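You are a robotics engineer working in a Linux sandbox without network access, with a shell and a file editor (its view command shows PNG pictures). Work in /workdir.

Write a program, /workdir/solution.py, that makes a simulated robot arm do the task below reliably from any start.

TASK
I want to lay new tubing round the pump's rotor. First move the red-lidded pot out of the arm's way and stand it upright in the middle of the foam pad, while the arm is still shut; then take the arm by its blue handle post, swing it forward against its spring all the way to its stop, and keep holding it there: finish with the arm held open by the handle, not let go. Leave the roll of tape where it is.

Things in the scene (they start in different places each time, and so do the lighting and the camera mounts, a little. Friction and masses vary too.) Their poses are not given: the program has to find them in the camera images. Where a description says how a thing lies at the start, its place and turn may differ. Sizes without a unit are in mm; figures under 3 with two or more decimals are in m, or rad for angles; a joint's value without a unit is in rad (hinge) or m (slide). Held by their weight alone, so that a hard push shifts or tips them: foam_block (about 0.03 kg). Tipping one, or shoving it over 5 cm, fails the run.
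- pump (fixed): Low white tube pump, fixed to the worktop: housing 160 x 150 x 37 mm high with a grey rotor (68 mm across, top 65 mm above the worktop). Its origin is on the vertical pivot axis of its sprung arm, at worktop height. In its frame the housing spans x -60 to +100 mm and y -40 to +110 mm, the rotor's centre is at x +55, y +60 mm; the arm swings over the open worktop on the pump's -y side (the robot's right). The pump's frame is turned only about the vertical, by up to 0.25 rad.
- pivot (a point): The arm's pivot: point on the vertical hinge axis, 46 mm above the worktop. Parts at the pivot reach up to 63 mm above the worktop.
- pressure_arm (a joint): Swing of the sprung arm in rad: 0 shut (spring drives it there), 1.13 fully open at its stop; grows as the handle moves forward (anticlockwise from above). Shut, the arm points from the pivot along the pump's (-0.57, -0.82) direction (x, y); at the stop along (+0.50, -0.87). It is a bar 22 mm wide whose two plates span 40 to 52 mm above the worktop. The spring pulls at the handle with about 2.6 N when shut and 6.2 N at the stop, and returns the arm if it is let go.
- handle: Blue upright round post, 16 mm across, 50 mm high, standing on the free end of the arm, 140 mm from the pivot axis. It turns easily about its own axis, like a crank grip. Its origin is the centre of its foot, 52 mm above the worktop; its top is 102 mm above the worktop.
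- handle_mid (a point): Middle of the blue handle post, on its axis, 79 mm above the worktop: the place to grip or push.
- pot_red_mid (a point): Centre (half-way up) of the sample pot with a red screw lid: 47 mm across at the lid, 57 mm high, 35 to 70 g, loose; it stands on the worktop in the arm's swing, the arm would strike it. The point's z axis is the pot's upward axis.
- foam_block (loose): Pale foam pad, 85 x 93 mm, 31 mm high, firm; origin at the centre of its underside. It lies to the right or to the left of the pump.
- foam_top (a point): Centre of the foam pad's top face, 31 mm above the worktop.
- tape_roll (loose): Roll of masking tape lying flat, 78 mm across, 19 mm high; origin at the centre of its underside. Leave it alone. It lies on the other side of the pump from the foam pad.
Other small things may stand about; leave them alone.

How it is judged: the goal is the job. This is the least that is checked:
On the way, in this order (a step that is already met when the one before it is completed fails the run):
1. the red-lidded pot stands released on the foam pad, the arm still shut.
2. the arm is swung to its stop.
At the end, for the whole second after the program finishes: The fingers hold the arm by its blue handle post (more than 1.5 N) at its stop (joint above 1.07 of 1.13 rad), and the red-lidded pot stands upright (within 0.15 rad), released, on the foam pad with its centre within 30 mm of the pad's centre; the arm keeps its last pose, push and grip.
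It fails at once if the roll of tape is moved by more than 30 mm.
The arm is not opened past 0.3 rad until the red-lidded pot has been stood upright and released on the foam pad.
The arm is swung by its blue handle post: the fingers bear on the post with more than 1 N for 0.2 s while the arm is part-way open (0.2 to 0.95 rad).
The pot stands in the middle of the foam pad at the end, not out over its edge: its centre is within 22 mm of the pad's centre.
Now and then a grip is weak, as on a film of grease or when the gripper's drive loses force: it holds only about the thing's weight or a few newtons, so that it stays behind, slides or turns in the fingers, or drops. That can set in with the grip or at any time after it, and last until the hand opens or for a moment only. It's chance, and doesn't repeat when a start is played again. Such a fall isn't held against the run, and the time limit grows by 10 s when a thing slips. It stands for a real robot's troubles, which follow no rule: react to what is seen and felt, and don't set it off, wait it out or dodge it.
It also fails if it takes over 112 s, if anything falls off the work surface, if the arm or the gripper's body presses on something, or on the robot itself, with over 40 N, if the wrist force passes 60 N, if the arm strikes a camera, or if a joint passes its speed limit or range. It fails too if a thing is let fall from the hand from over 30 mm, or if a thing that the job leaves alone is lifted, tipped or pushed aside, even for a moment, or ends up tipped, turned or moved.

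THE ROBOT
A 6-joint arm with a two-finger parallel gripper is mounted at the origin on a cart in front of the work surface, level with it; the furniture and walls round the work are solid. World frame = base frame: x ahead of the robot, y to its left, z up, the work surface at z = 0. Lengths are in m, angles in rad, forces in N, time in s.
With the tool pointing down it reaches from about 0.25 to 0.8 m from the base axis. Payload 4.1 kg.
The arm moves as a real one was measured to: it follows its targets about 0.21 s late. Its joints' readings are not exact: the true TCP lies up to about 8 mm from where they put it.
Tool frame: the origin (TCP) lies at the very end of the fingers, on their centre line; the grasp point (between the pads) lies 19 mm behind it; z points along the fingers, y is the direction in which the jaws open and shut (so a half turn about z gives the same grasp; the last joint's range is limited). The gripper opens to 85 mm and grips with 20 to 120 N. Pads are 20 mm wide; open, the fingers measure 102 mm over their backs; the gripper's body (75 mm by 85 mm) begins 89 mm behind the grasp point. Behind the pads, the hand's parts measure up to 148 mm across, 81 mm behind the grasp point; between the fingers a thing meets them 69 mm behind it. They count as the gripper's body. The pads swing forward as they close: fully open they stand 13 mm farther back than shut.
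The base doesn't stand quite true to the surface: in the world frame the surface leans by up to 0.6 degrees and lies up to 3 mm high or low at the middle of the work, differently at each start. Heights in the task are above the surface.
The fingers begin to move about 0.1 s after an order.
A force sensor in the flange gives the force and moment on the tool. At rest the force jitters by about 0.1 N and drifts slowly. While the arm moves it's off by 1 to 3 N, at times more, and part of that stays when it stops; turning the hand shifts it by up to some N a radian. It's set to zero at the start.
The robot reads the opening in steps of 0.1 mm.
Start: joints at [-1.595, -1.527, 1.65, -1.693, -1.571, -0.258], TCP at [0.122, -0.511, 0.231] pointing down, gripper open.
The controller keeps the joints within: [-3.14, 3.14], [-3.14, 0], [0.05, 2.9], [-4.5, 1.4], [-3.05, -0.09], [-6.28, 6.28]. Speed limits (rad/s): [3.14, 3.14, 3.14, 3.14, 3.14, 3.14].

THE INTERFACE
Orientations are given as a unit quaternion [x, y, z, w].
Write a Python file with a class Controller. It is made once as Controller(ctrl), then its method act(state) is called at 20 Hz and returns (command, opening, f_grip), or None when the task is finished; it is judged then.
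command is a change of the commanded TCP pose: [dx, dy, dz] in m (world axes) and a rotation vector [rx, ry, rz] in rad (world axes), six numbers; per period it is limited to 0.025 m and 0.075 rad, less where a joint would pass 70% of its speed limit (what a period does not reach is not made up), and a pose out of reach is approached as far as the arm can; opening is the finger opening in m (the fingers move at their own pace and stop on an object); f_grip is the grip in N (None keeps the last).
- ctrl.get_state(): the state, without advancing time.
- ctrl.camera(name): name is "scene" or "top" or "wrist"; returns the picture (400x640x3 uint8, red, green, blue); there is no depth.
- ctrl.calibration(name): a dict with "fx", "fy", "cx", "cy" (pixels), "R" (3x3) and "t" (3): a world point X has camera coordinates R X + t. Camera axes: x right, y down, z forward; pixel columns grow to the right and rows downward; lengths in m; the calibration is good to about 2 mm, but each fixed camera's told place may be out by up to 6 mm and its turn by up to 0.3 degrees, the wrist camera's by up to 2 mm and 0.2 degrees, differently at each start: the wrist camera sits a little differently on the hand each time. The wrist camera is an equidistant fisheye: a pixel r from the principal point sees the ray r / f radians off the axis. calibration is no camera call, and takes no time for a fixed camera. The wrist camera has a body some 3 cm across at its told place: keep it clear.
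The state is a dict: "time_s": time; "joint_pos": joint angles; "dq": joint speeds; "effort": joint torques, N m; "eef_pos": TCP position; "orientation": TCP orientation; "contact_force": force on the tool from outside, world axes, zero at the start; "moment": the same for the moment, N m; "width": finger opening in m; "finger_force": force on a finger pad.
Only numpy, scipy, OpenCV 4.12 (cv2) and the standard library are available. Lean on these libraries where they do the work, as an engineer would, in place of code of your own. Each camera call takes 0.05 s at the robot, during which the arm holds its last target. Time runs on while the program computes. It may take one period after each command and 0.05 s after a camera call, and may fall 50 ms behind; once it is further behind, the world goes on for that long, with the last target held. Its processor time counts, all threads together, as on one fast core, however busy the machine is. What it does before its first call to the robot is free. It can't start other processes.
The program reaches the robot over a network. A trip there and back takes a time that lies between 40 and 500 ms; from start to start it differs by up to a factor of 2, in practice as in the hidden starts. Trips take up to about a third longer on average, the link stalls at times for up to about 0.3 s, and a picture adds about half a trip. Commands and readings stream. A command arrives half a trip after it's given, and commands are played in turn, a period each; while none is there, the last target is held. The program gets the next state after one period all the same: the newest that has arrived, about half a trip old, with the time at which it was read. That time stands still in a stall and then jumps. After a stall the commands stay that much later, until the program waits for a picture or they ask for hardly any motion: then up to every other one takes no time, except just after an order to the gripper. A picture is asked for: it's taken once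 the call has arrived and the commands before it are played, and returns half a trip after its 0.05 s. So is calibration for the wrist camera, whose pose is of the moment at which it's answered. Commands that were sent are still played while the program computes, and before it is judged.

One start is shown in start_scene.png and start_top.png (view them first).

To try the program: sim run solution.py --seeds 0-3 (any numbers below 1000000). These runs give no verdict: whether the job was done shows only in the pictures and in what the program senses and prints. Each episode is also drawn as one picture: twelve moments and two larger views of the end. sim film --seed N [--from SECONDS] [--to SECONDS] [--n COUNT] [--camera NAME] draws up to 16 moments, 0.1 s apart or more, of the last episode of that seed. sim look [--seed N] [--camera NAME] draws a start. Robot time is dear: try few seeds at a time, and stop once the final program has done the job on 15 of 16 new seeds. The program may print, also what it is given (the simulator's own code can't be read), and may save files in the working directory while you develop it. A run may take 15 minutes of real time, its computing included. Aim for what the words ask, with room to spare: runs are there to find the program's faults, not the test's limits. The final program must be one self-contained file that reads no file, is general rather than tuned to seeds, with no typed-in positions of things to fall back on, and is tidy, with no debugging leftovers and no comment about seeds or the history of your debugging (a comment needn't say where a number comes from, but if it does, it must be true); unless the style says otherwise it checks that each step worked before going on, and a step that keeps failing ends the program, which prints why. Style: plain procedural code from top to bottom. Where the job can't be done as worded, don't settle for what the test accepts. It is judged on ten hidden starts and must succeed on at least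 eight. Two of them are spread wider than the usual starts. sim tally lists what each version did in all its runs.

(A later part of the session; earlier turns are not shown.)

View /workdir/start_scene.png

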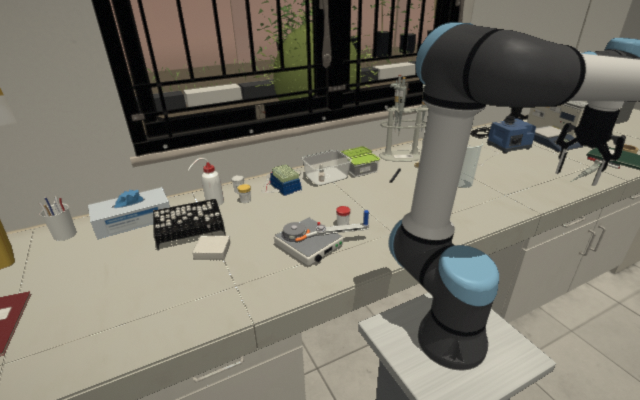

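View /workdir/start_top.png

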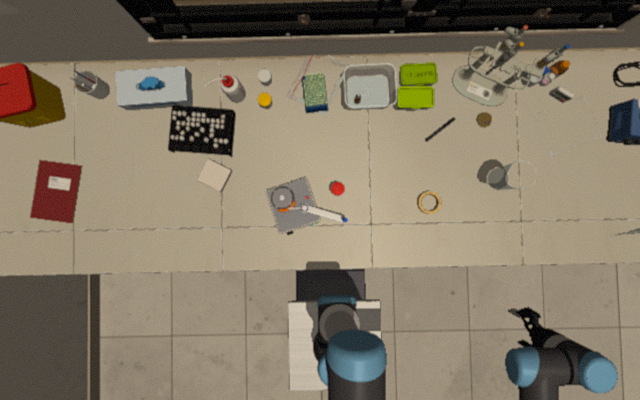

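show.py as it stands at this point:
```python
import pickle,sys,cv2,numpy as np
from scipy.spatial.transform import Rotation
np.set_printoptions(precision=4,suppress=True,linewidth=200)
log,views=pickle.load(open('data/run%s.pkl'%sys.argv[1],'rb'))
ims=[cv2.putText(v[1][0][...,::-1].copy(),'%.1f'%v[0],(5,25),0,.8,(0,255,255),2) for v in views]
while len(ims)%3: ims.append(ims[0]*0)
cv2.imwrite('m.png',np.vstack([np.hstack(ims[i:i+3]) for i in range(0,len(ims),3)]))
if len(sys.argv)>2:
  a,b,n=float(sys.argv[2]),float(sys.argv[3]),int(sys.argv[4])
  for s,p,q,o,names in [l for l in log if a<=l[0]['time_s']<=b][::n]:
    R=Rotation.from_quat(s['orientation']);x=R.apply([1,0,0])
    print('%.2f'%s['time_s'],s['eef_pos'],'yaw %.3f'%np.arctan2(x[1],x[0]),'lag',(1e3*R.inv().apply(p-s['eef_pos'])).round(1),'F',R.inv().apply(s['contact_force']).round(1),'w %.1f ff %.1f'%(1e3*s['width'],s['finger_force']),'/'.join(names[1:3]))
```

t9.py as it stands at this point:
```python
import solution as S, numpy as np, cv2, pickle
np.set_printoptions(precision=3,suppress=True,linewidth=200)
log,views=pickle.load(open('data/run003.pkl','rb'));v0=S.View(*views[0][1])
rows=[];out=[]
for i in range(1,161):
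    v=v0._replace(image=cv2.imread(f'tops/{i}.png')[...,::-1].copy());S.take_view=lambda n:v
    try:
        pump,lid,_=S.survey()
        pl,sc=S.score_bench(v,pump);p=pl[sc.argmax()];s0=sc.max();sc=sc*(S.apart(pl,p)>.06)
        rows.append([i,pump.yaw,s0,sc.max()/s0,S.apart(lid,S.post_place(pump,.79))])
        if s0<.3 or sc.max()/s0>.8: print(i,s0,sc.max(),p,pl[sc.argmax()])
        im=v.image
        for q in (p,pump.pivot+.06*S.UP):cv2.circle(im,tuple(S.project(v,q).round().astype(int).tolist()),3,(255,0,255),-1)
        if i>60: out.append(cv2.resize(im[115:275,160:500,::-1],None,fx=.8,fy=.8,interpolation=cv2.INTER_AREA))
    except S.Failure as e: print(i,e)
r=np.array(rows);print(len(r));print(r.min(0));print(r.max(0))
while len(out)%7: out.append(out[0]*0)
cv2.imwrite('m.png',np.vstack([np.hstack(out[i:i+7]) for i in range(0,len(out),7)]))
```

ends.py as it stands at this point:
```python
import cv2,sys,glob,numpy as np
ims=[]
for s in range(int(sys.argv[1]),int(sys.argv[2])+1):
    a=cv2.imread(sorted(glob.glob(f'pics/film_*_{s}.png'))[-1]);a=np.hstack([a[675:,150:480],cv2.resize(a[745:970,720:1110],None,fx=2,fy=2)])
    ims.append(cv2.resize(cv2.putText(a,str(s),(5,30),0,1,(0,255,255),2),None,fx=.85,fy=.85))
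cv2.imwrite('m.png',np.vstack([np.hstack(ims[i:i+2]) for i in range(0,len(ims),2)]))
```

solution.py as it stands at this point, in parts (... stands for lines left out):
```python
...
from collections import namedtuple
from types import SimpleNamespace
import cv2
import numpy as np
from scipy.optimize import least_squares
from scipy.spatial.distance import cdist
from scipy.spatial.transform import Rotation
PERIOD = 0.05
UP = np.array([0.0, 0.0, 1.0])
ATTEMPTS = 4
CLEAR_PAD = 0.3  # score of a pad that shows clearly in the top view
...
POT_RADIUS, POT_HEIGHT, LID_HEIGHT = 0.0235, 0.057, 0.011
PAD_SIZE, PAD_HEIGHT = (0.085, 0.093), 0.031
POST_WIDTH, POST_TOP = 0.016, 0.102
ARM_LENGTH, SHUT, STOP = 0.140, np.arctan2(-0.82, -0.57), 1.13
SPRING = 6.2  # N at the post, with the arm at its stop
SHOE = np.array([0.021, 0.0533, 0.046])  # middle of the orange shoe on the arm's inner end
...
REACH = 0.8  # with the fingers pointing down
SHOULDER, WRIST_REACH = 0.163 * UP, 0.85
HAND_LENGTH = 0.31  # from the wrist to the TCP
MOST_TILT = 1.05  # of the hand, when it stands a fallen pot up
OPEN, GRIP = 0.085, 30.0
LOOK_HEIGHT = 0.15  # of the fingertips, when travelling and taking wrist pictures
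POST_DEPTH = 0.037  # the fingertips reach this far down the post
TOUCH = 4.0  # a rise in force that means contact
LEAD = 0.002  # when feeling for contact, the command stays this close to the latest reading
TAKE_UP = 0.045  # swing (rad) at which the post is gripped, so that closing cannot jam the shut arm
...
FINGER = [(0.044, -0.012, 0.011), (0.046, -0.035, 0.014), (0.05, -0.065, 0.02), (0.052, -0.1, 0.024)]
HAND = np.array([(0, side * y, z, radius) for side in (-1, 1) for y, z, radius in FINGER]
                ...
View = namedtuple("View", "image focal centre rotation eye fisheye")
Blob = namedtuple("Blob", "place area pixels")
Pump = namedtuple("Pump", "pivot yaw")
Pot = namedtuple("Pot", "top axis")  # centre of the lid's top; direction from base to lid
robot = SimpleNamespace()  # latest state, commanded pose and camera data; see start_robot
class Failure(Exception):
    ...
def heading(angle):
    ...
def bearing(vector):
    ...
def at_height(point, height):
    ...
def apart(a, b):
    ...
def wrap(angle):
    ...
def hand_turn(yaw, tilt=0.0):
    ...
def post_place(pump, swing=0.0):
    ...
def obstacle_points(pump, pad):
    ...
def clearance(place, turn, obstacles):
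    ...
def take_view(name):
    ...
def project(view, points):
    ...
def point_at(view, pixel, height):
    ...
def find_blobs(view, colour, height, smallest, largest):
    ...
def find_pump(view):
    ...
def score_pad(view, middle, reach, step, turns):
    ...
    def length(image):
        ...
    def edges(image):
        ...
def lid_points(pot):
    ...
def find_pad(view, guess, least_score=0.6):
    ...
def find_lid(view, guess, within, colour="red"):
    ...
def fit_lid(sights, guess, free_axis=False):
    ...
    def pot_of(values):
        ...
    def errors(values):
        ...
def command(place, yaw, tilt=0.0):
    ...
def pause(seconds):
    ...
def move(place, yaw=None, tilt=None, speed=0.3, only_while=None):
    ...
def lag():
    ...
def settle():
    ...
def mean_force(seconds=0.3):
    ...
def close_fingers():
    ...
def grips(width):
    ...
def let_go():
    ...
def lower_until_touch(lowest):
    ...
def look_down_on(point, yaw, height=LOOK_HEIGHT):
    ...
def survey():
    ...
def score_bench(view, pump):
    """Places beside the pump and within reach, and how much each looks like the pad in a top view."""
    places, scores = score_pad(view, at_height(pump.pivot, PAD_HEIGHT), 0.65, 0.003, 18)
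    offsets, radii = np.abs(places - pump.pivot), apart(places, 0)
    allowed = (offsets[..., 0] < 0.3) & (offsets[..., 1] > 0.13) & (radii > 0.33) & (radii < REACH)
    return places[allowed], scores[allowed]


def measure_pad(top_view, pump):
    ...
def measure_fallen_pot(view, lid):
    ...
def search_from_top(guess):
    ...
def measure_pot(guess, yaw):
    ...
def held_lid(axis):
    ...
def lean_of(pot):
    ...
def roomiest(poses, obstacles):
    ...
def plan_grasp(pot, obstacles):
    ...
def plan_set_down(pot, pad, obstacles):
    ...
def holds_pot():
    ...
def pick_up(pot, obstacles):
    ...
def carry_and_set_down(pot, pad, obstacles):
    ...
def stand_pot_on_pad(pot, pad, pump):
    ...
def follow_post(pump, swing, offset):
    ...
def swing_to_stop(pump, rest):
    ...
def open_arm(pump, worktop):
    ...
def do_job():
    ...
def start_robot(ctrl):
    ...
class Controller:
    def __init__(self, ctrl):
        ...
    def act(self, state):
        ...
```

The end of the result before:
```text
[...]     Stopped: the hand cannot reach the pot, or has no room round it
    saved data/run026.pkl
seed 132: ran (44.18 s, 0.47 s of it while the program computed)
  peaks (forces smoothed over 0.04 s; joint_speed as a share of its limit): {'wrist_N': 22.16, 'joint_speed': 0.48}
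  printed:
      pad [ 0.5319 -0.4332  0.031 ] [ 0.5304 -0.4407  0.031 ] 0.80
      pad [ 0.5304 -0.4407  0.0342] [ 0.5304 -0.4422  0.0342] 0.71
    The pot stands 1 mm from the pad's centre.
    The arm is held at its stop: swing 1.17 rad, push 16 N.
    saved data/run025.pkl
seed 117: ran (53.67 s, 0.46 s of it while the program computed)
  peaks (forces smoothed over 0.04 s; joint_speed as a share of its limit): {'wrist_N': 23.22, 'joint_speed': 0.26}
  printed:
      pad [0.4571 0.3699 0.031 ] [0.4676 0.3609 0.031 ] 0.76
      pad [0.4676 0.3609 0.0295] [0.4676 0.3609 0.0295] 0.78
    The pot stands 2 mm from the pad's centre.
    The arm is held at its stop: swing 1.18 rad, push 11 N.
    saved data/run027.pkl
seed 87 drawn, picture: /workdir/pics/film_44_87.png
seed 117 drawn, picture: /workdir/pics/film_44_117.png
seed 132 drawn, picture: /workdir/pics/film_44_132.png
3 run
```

```bash
cd /workdir; python3 show.py 026
```

View /workdir/m.png

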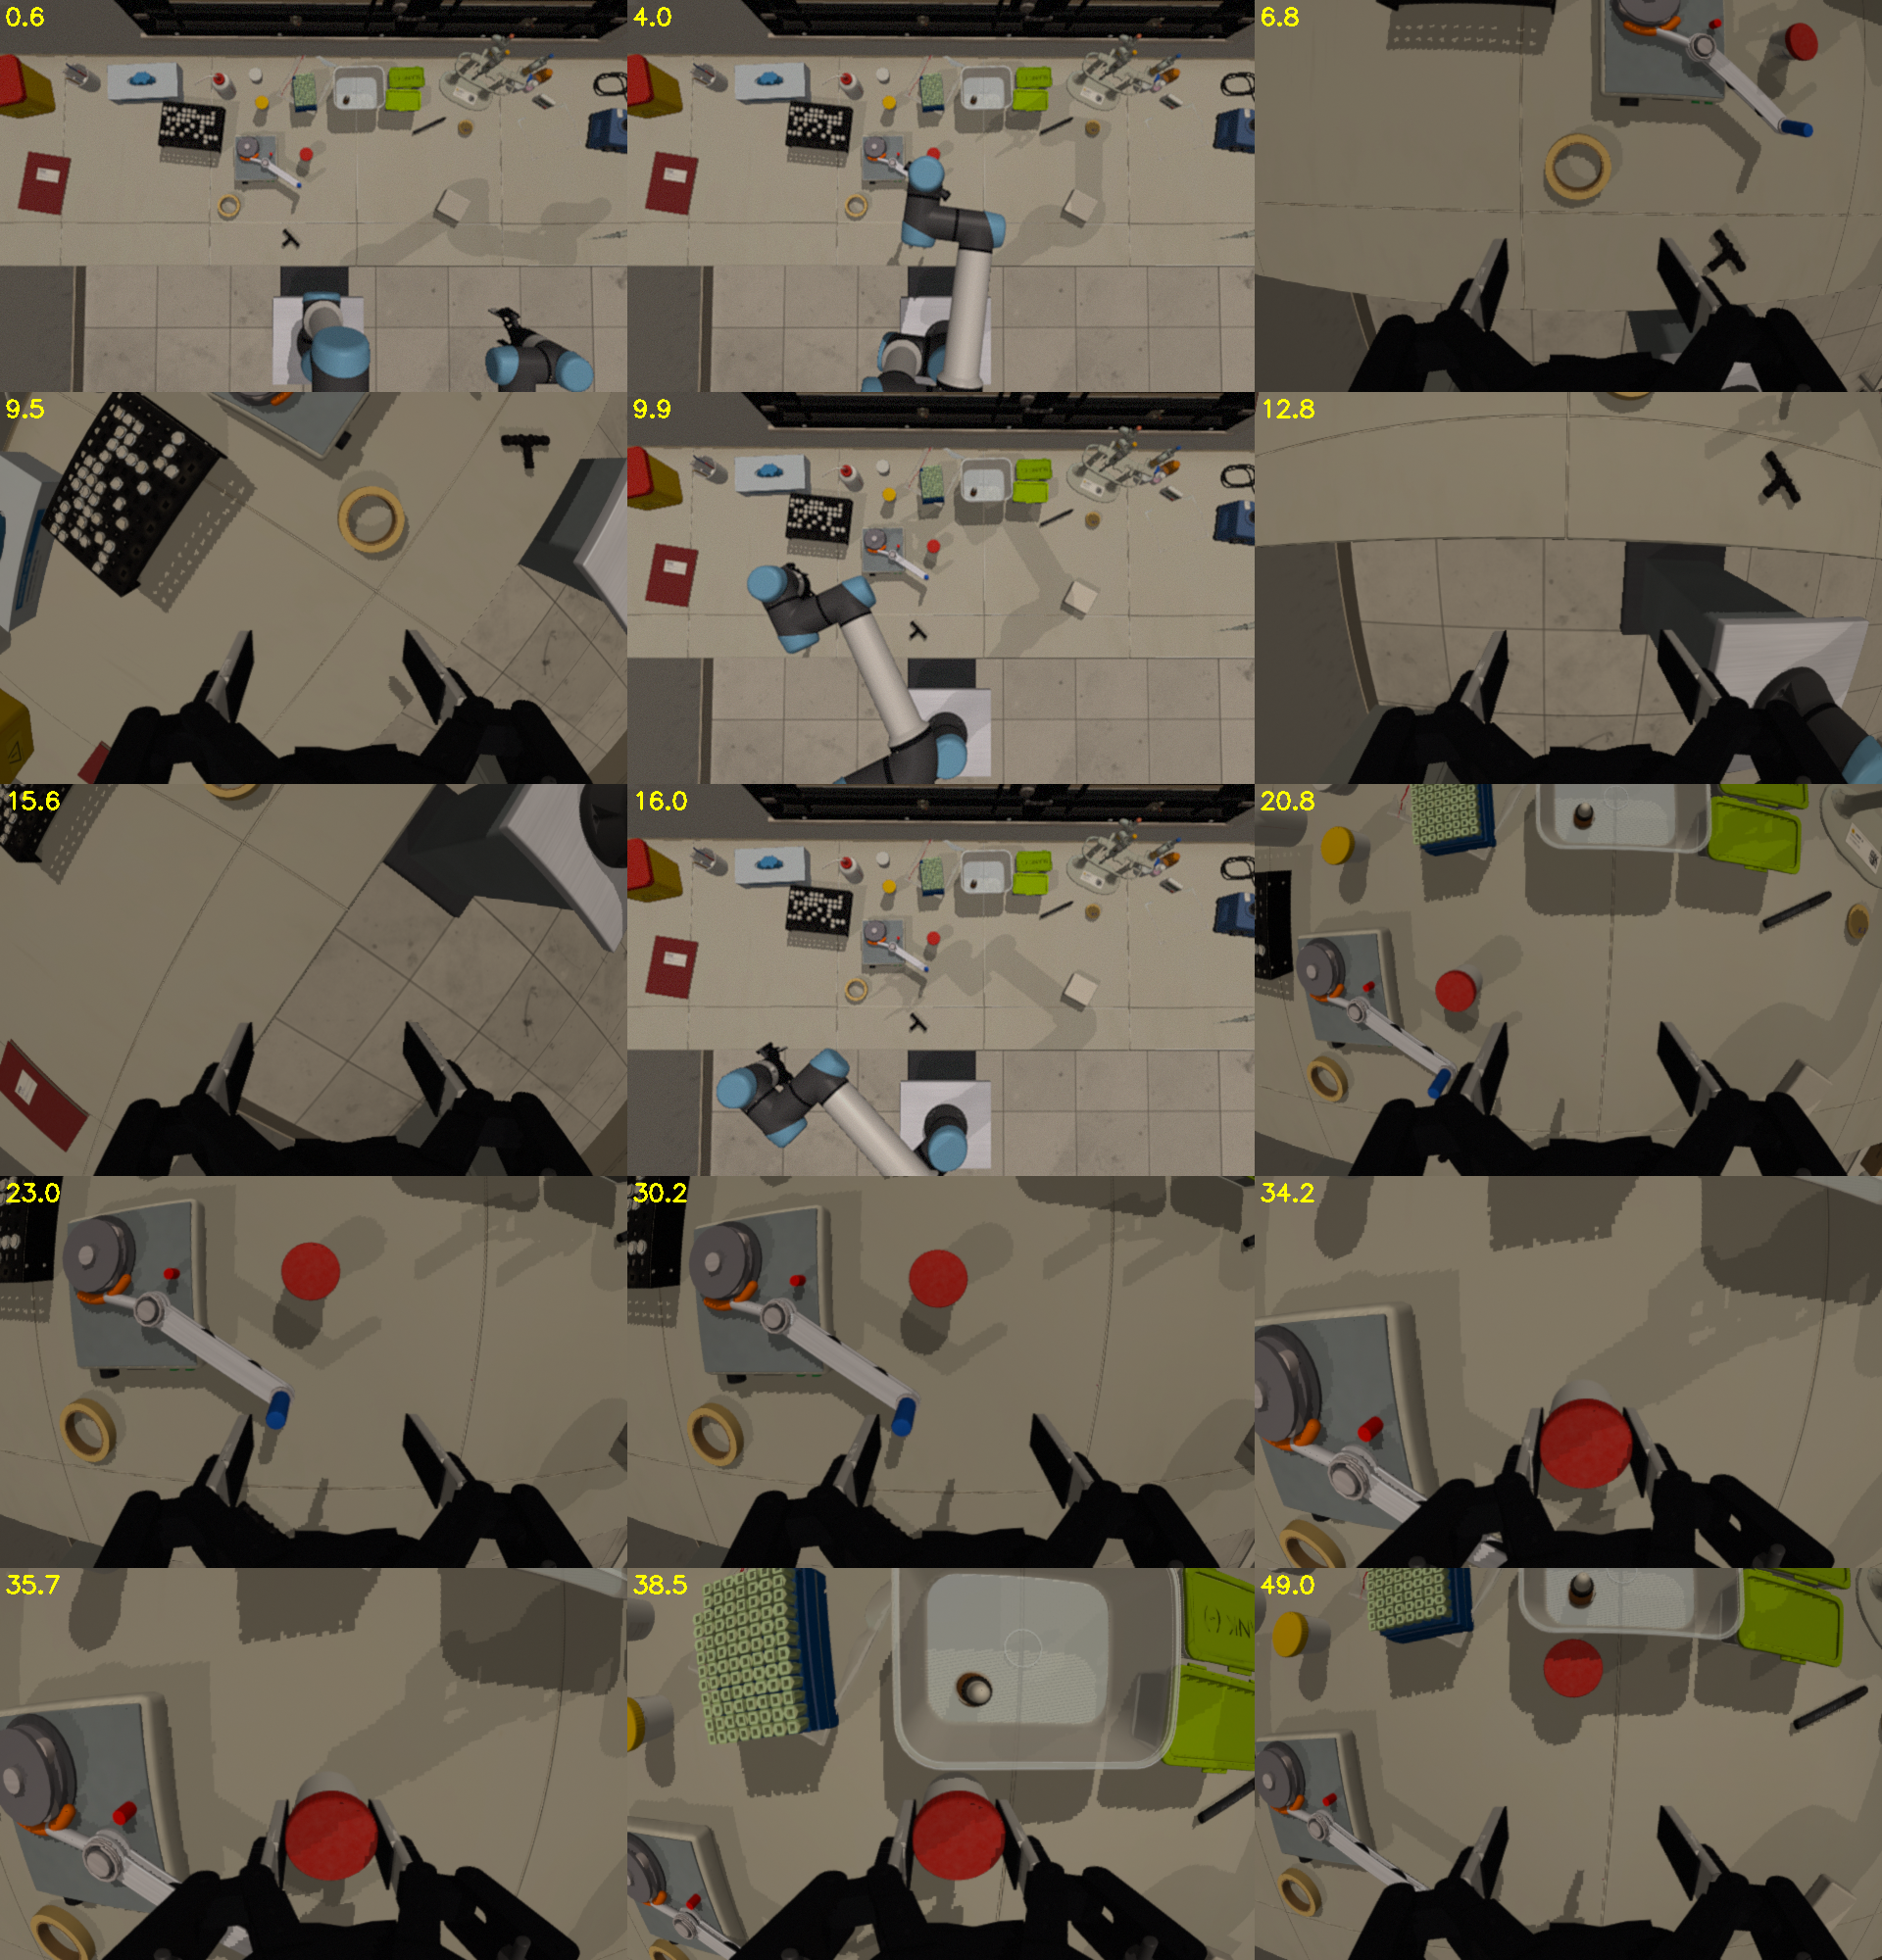

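```bash
cd /workdir; python3 - <<'E'
s=open('solution.py').read()
a="places, scores = score_pad(view, at_height(pump.pivot, PAD_HEIGHT), 0.65, 0.003, 18)"
assert a in s
s=s.replace(a,"places, scores = score_pad(view, np.array([pump.pivot[0], 0.0, PAD_HEIGHT]), 0.7, 0.003, 18)")
open('solution.py','w').write(s)
E
python3 t9.py; sim run solution.py --seeds 87
```

```text
117 0.27552018 0.18947497 [0.37  0.03  0.031] [0.388 0.15  0.031]
132 0.2518035 0.20157215 [ 0.301 -0.348  0.031] [ 0.517 -0.405  0.031]
160
[ 1.    -0.576  0.252  0.276  0.   ]
[160.      0.747   0.549   0.801   0.026]
seed 87: ran (47.01 s, 0.24 s of it while the program computed)
  peaks (forces smoothed over 0.04 s; joint_speed as a share of its limit): {'wrist_N': 25.38, 'joint_speed': 0.49}
  printed:
    The pot stands 1 mm from the pad's centre.
    The arm is held at its stop: swing 1.15 rad, push 17 N.
seed 87 drawn, picture: /workdir/pics/film_45_87.png
1 run
```

```bash
cd /workdir; awk 'length>120' solution.py; sim run solution.py --seeds 2001-2008 | grep -v drawn; python3 ends.py 2001 2008
```

View /workdir/m.png

```text
seed 2001: ran (49.17 s, 0.26 s of it while the program computed)
  peaks (forces smoothed over 0.04 s; joint_speed as a share of its limit): {'wrist_N': 22.71, 'joint_speed': 0.49}
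  printed:
    The grip on the pot did not hold.
    The pot stands 0 mm from the pad's centre.
    The arm is held at its stop: swing 1.15 rad, push 17 N.
seed 2002: ran (49.83 s, 0.25 s of it while the program computed)
  peaks (forces smoothed over 0.04 s; joint_speed as a share of its limit): {'wrist_N': 23.82, 'joint_speed': 0.47}
  printed:
    The grip on the pot did not hold.
    The pot stands 2 mm from the pad's centre.
    The arm is held at its stop: swing 1.17 rad, push 17 N.
seed 2003: ran (41.07 s, 0.45 s of it while the program computed)
  peaks (forces smoothed over 0.04 s; joint_speed as a share of its limit): {'wrist_N': 20.36, 'joint_speed': 0.41}
  printed:
    The pot stands 2 mm from the pad's centre.
    The arm is held at its stop: swing 1.16 rad, push 17 N.
seed 2004: ran (49.08 s, 0.17 s of it while the program computed)
  peaks (forces smoothed over 0.04 s; joint_speed as a share of its limit): {'wrist_N': 22.52, 'joint_speed': 0.27}
  printed:
    The pot stands 4 mm from the pad's centre.
    The arm is held at its stop: swing 1.17 rad, push 15 N.
seed 2005: ran (48.68 s, 0.26 s of it while the program computed)
  peaks (forces smoothed over 0.04 s; joint_speed as a share of its limit): {'wrist_N': 22.63, 'joint_speed': 0.53}
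  printed:
    The pot stands 1 mm from the pad's centre.
    The arm is held at its stop: swing 1.18 rad, push 13 N.
seed 2006: ran (49.19 s, 0.22 s of it while the program computed)
  peaks (forces smoothed over 0.04 s; joint_speed as a share of its limit): {'wrist_N': 24.72, 'joint_speed': 0.3}
  printed:
    The pot stands 2 mm from the pad's centre.
    The arm is held at its stop: swing 1.16 rad, push 17 N.
seed 2007: ran (45.51 s, 0.27 s of it while the program computed)
  peaks (forces smoothed over 0.04 s; joint_speed as a share of its limit): {'wrist_N': 19.91, 'joint_speed': 0.29}
  printed:
    The pot stands 2 mm from the pad's centre.
    The arm is held at its stop: swing 1.17 rad, push 16 N.
seed 2008: ran (53.35 s, 0.24 s of it while the program computed)
  peaks (forces smoothed over 0.04 s; joint_speed as a share of its limit): {'wrist_N': 26.87, 'joint_speed': 0.31}
  printed:
    The pot stands 8 mm from the pad's centre.
    The arm is held at its stop: swing 1.15 rad, push 16 N.
8 run
```

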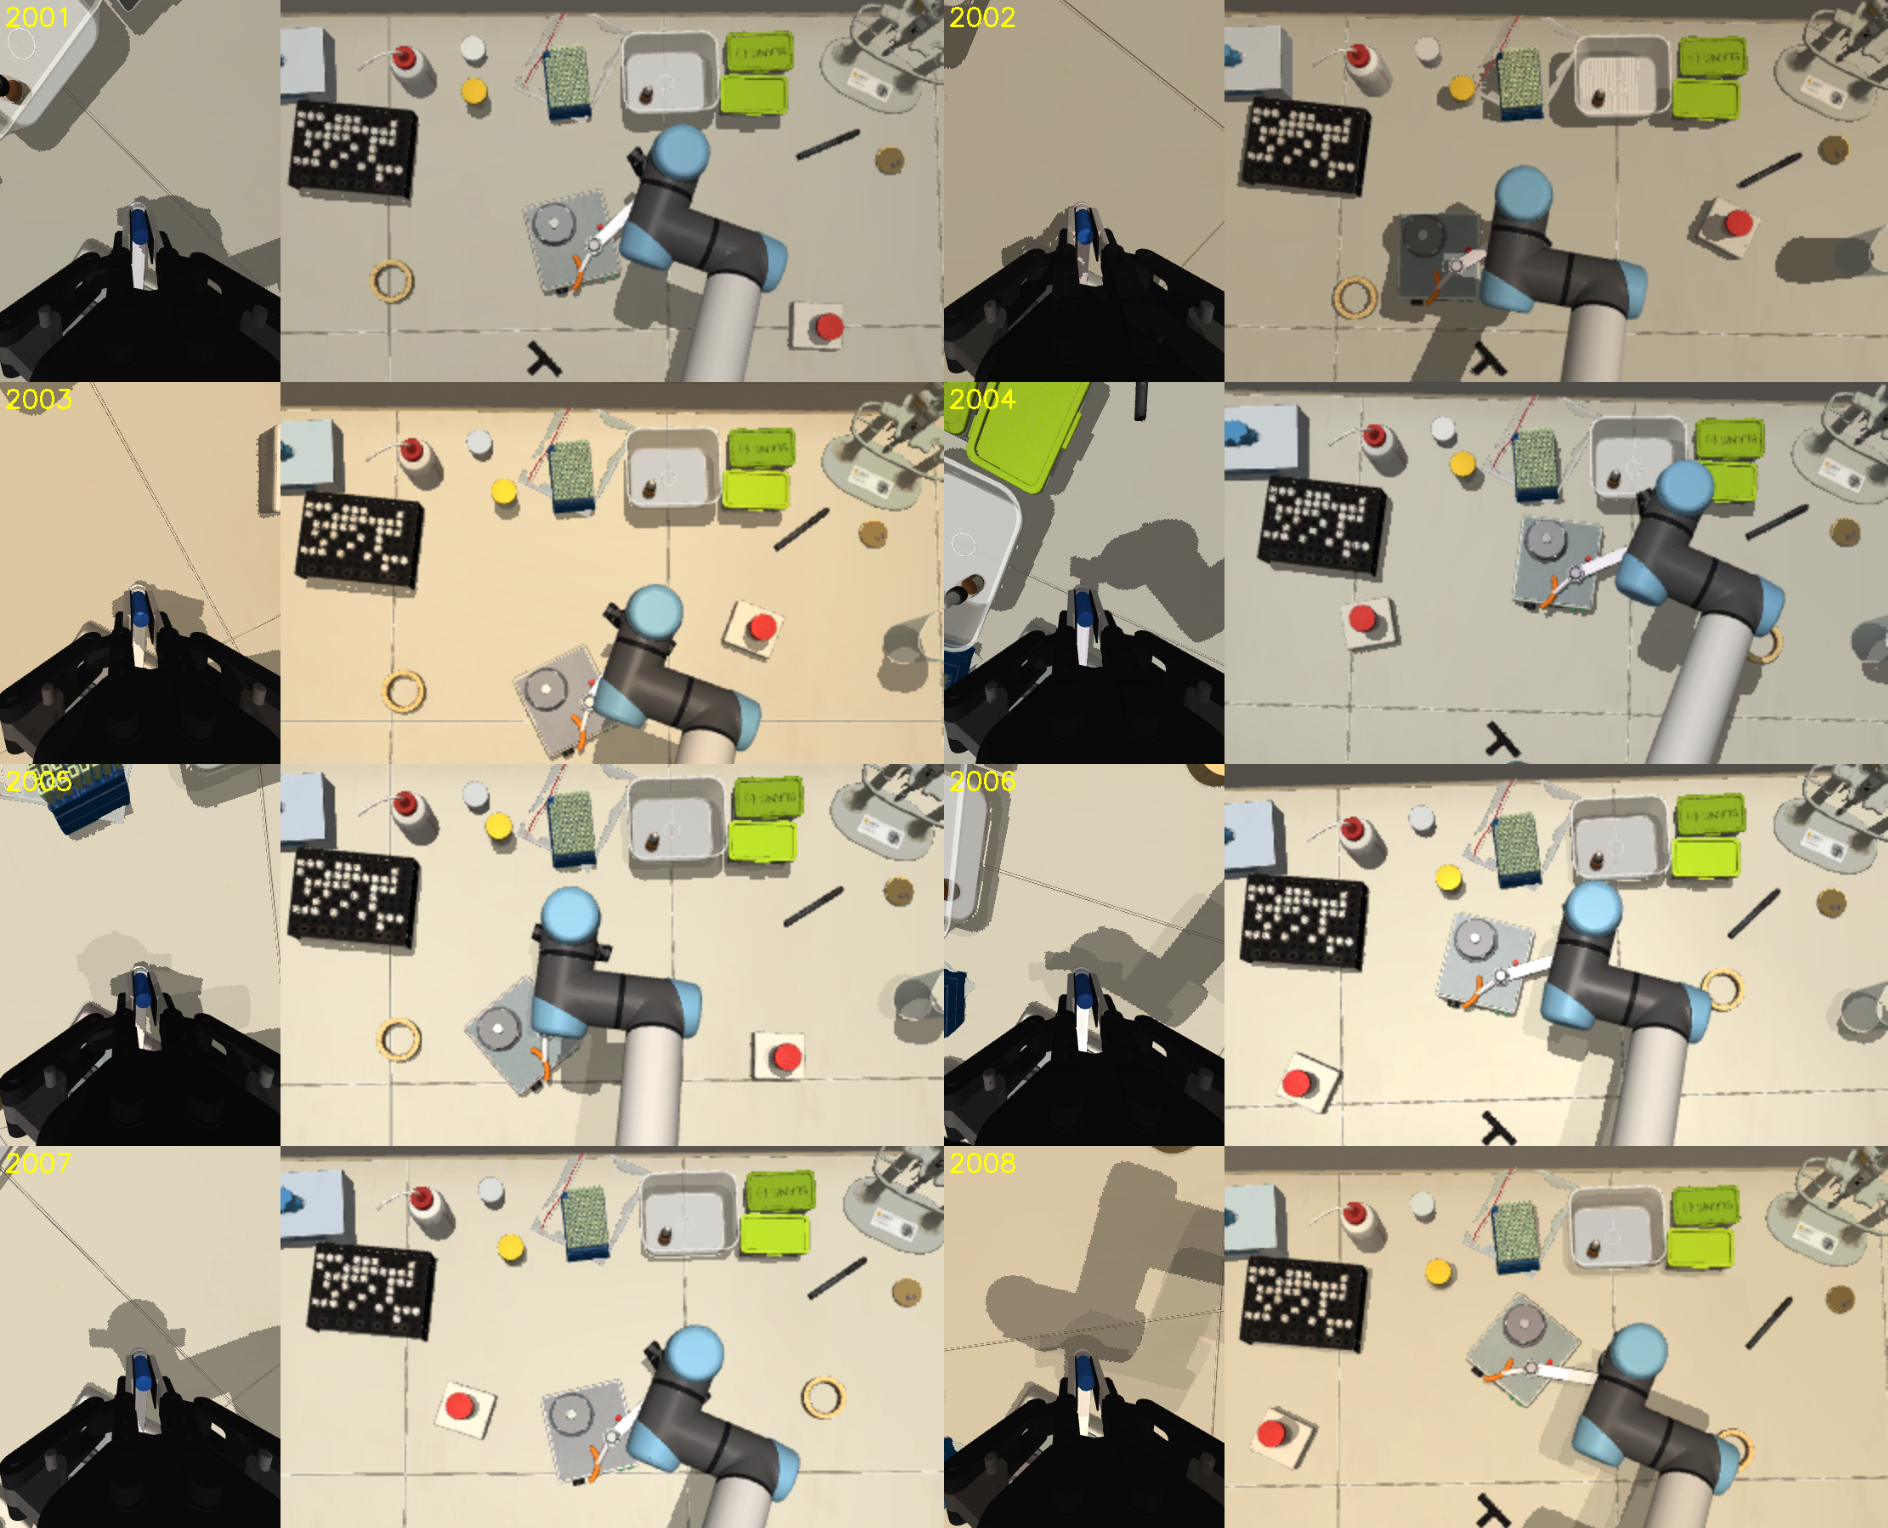

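```bash
cd /workdir; sim run solution.py --seeds 2009-2016 | grep -v drawn; python3 ends.py 2009 2016; sim tally
```

View /workdir/m.png

```text
seed 2009: ran (47.84 s, 0.23 s of it while the program computed)
  peaks (forces smoothed over 0.04 s; joint_speed as a share of its limit): {'wrist_N': 23.27, 'joint_speed': 0.44}
  printed:
    The pot stands 1 mm from the pad's centre.
    The arm is held at its stop: swing 1.16 rad, push 14 N.
seed 2010: ran (47.43 s, 0.25 s of it while the program computed)
  peaks (forces smoothed over 0.04 s; joint_speed as a share of its limit): {'wrist_N': 24.03, 'joint_speed': 0.44}
  printed:
    The pot stands 1 mm from the pad's centre.
    The arm is held at its stop: swing 1.16 rad, push 18 N.
seed 2011: ran (41.96 s, 0.2 s of it while the program computed)
  peaks (forces smoothed over 0.04 s; joint_speed as a share of its limit): {'wrist_N': 20.6, 'joint_speed': 0.4}
  printed:
    The pot stands 3 mm from the pad's centre.
    The arm is held at its stop: swing 1.18 rad, push 14 N.
seed 2012: ran (49.64 s, 0.21 s of it while the program computed)
  peaks (forces smoothed over 0.04 s; joint_speed as a share of its limit): {'wrist_N': 21.46, 'joint_speed': 0.43}
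  printed:
    The grip on the pot did not hold.
    The pot stands 2 mm from the pad's centre.
    The arm is held at its stop: swing 1.16 rad, push 15 N.
seed 2013: ran (42.48 s, 0.27 s of it while the program computed)
  peaks (forces smoothed over 0.04 s; joint_speed as a share of its limit): {'wrist_N': 18.02, 'joint_speed': 0.46}
  printed:
    The pot stands 2 mm from the pad's centre.
    The arm is held at its stop: swing 1.17 rad, push 14 N.
seed 2014: ran (49.2 s, 0.23 s of it while the program computed)
  peaks (forces smoothed over 0.04 s; joint_speed as a share of its limit): {'wrist_N': 22.12, 'joint_speed': 0.28}
  printed:
    The pot stands 1 mm from the pad's centre.
    The arm is held at its stop: swing 1.17 rad, push 17 N.
seed 2015: ran (55.91 s, 0.48 s of it while the program computed)
  peaks (forces smoothed over 0.04 s; joint_speed as a share of its limit): {'wrist_N': 20.44, 'joint_speed': 0.26}
  printed:
    The pot stands 2 mm from the pad's centre.
    The arm is held at its stop: swing 1.16 rad, push 14 N.
seed 2016: ran (46.46 s, 0.27 s of it while the program computed)
  peaks (forces smoothed over 0.04 s; joint_speed as a share of its limit): {'wrist_N': 22.86, 'joint_speed': 0.41}
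  printed:
    The pot stands 2 mm from the pad's centre.
    The arm is held at its stop: swing 1.16 rad, push 15 N.
8 run
versions 1-1: 1 runs
version 2, probe.py: 2 runs, on seeds 1-2; peak wrist force 1 N, highest fall 0 mm, largest shift of a thing to be left alone 0 mm
version 3, dev.py: 1 runs, on seeds 3; peak wrist force 24 N, highest fall 0 mm, largest shift of a thing to be left alone 0 mm
version 4, dev.py: 4 runs, on seeds 23,25,28,53; peak wrist force 29 N, highest fall 0 mm, largest shift of a thing to be left alone 0 mm
version 5, dev.py: 4 runs, on seeds 3,8-9,11; peak wrist force 27 N, highest fall 41 mm, largest shift of a thing to be left alone 0 mm
version 6, dev.py: 4 runs, on seeds 2,9,12,21; peak wrist force 26 N, highest fall 37 mm, largest shift of a thing to be left alone 54 mm
version 7, dev.py: 3 runs, on seeds 12,17,42; peak wrist force 32 N, highest fall 33 mm, largest shift of a thing to be left alone 0 mm
version 8, dev.py: 1 runs, on seeds 14; peak wrist force 27 N, highest fall 0 mm, largest shift of a thing to be left alone 0 mm
version 9, solution.py: 16 runs, on seeds 1001-1016; peak wrist force 26 N, highest fall 0 mm, largest shift of a thing to be left alone 0 mm
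version 10, dev.py: 1 runs, on seeds 1015; peak wrist force 16 N, highest fall 0 mm, largest shift of a thing to be left alone 0 mm
version 11, dev.py: 4 runs, on seeds 87,101,117,1015; peak wrist force 23 N, highest fall 8 mm, largest shift of a thing to be left alone 0 mm
version 12, dev.py: 3 runs, on seeds 87,117,132; peak wrist force 23 N, highest fall 8 mm, largest shift of a thing to be left alone 0 mm
version 13, solution.py as it stands: 17 runs, on seeds 87,2001-2016; peak wrist force 27 N, highest fall 0 mm, largest shift of a thing to be left alone 0 mm
```

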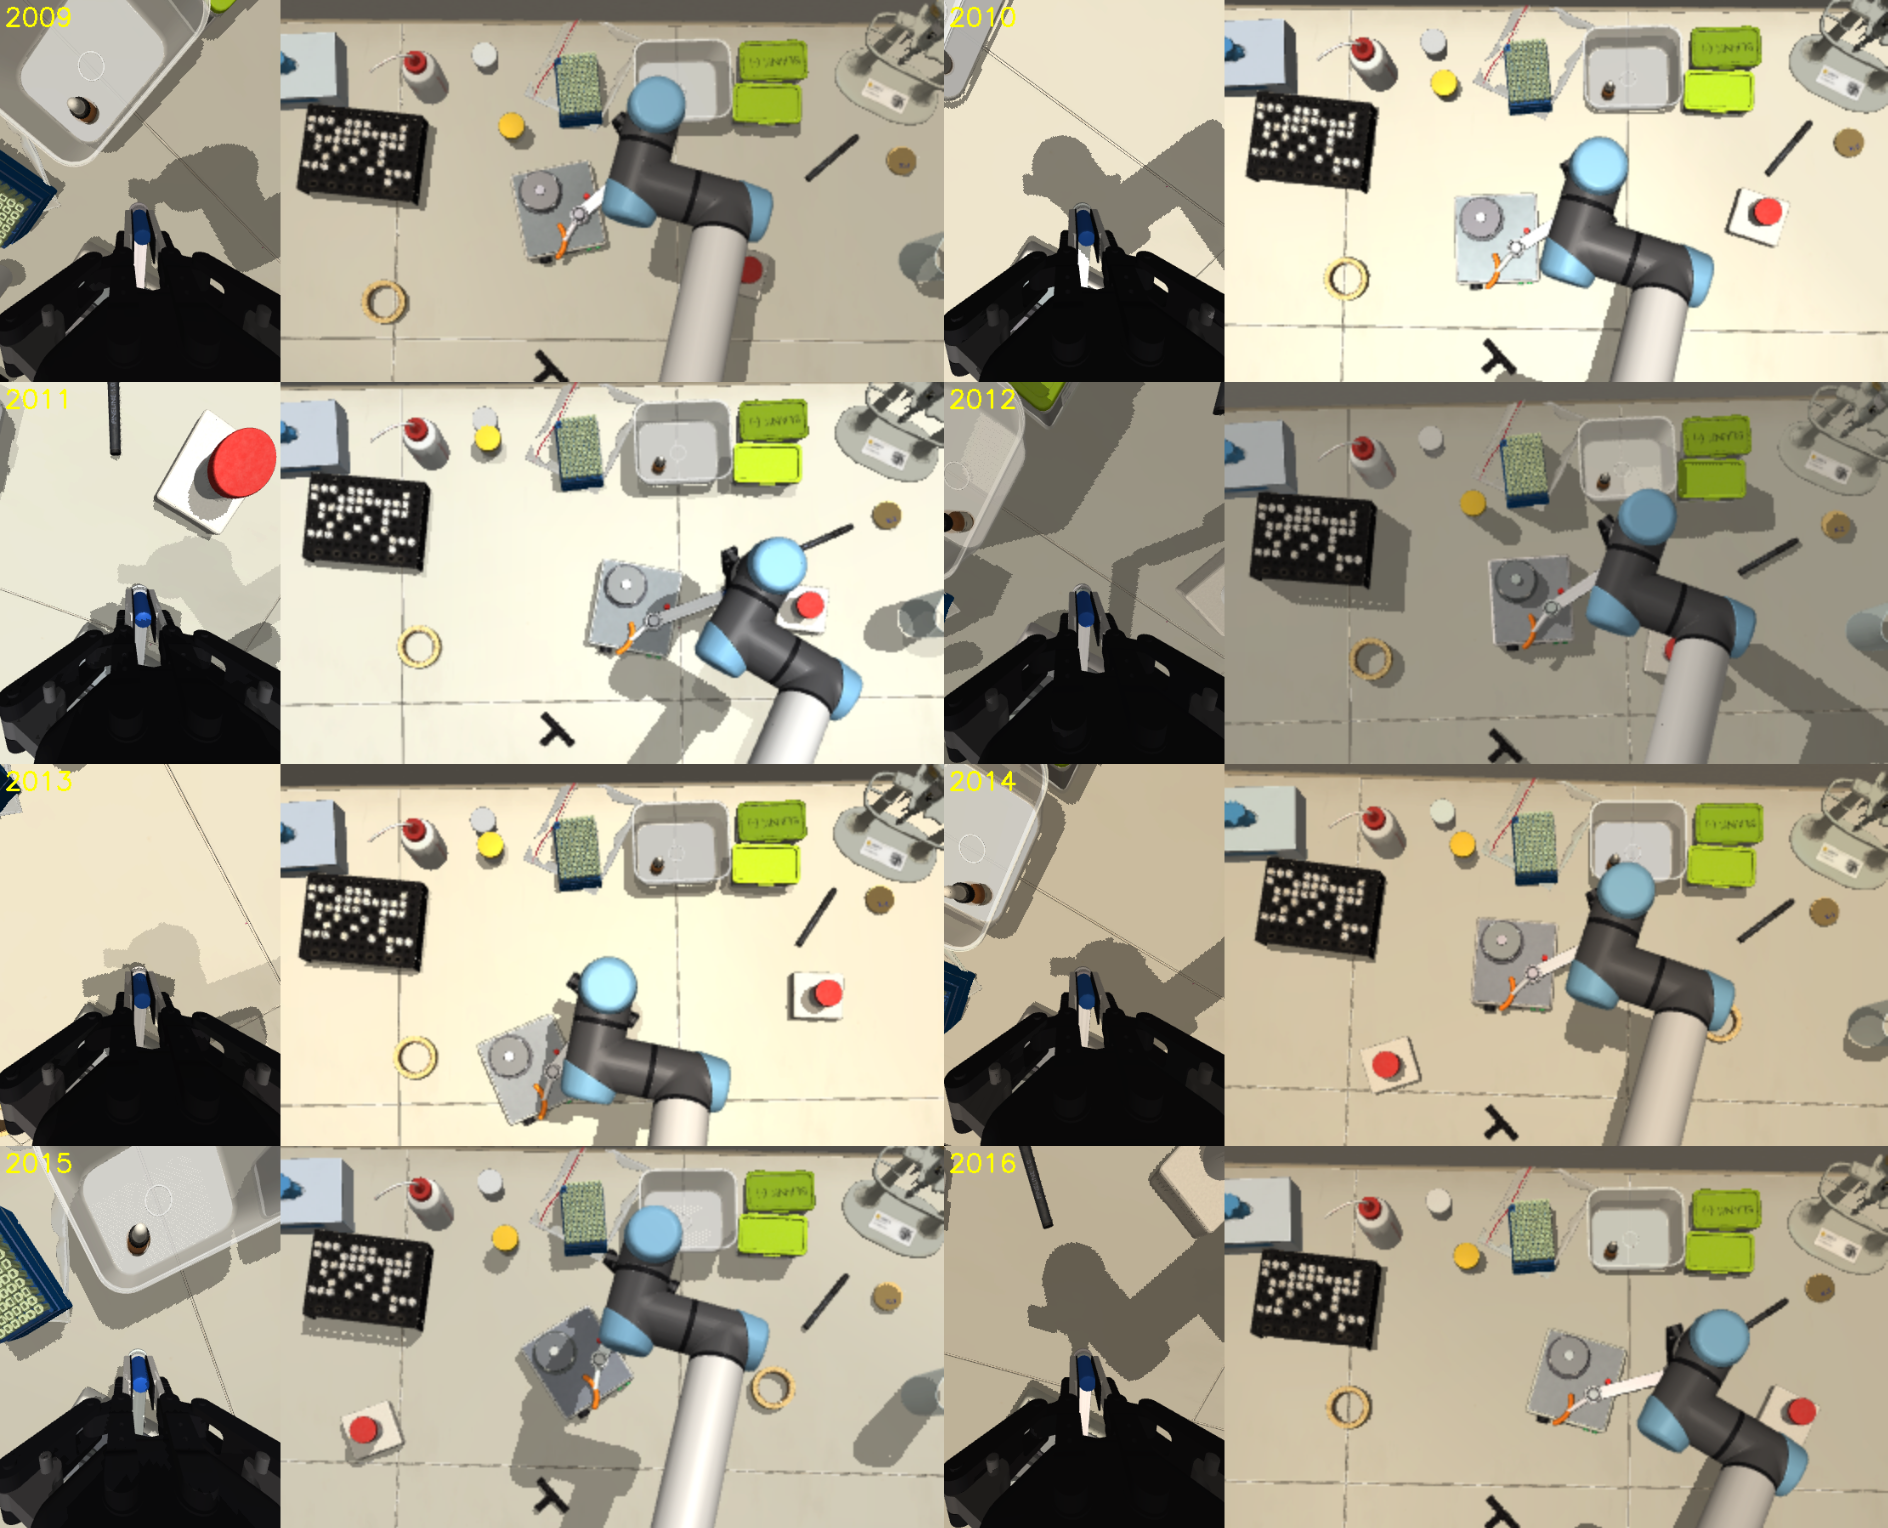

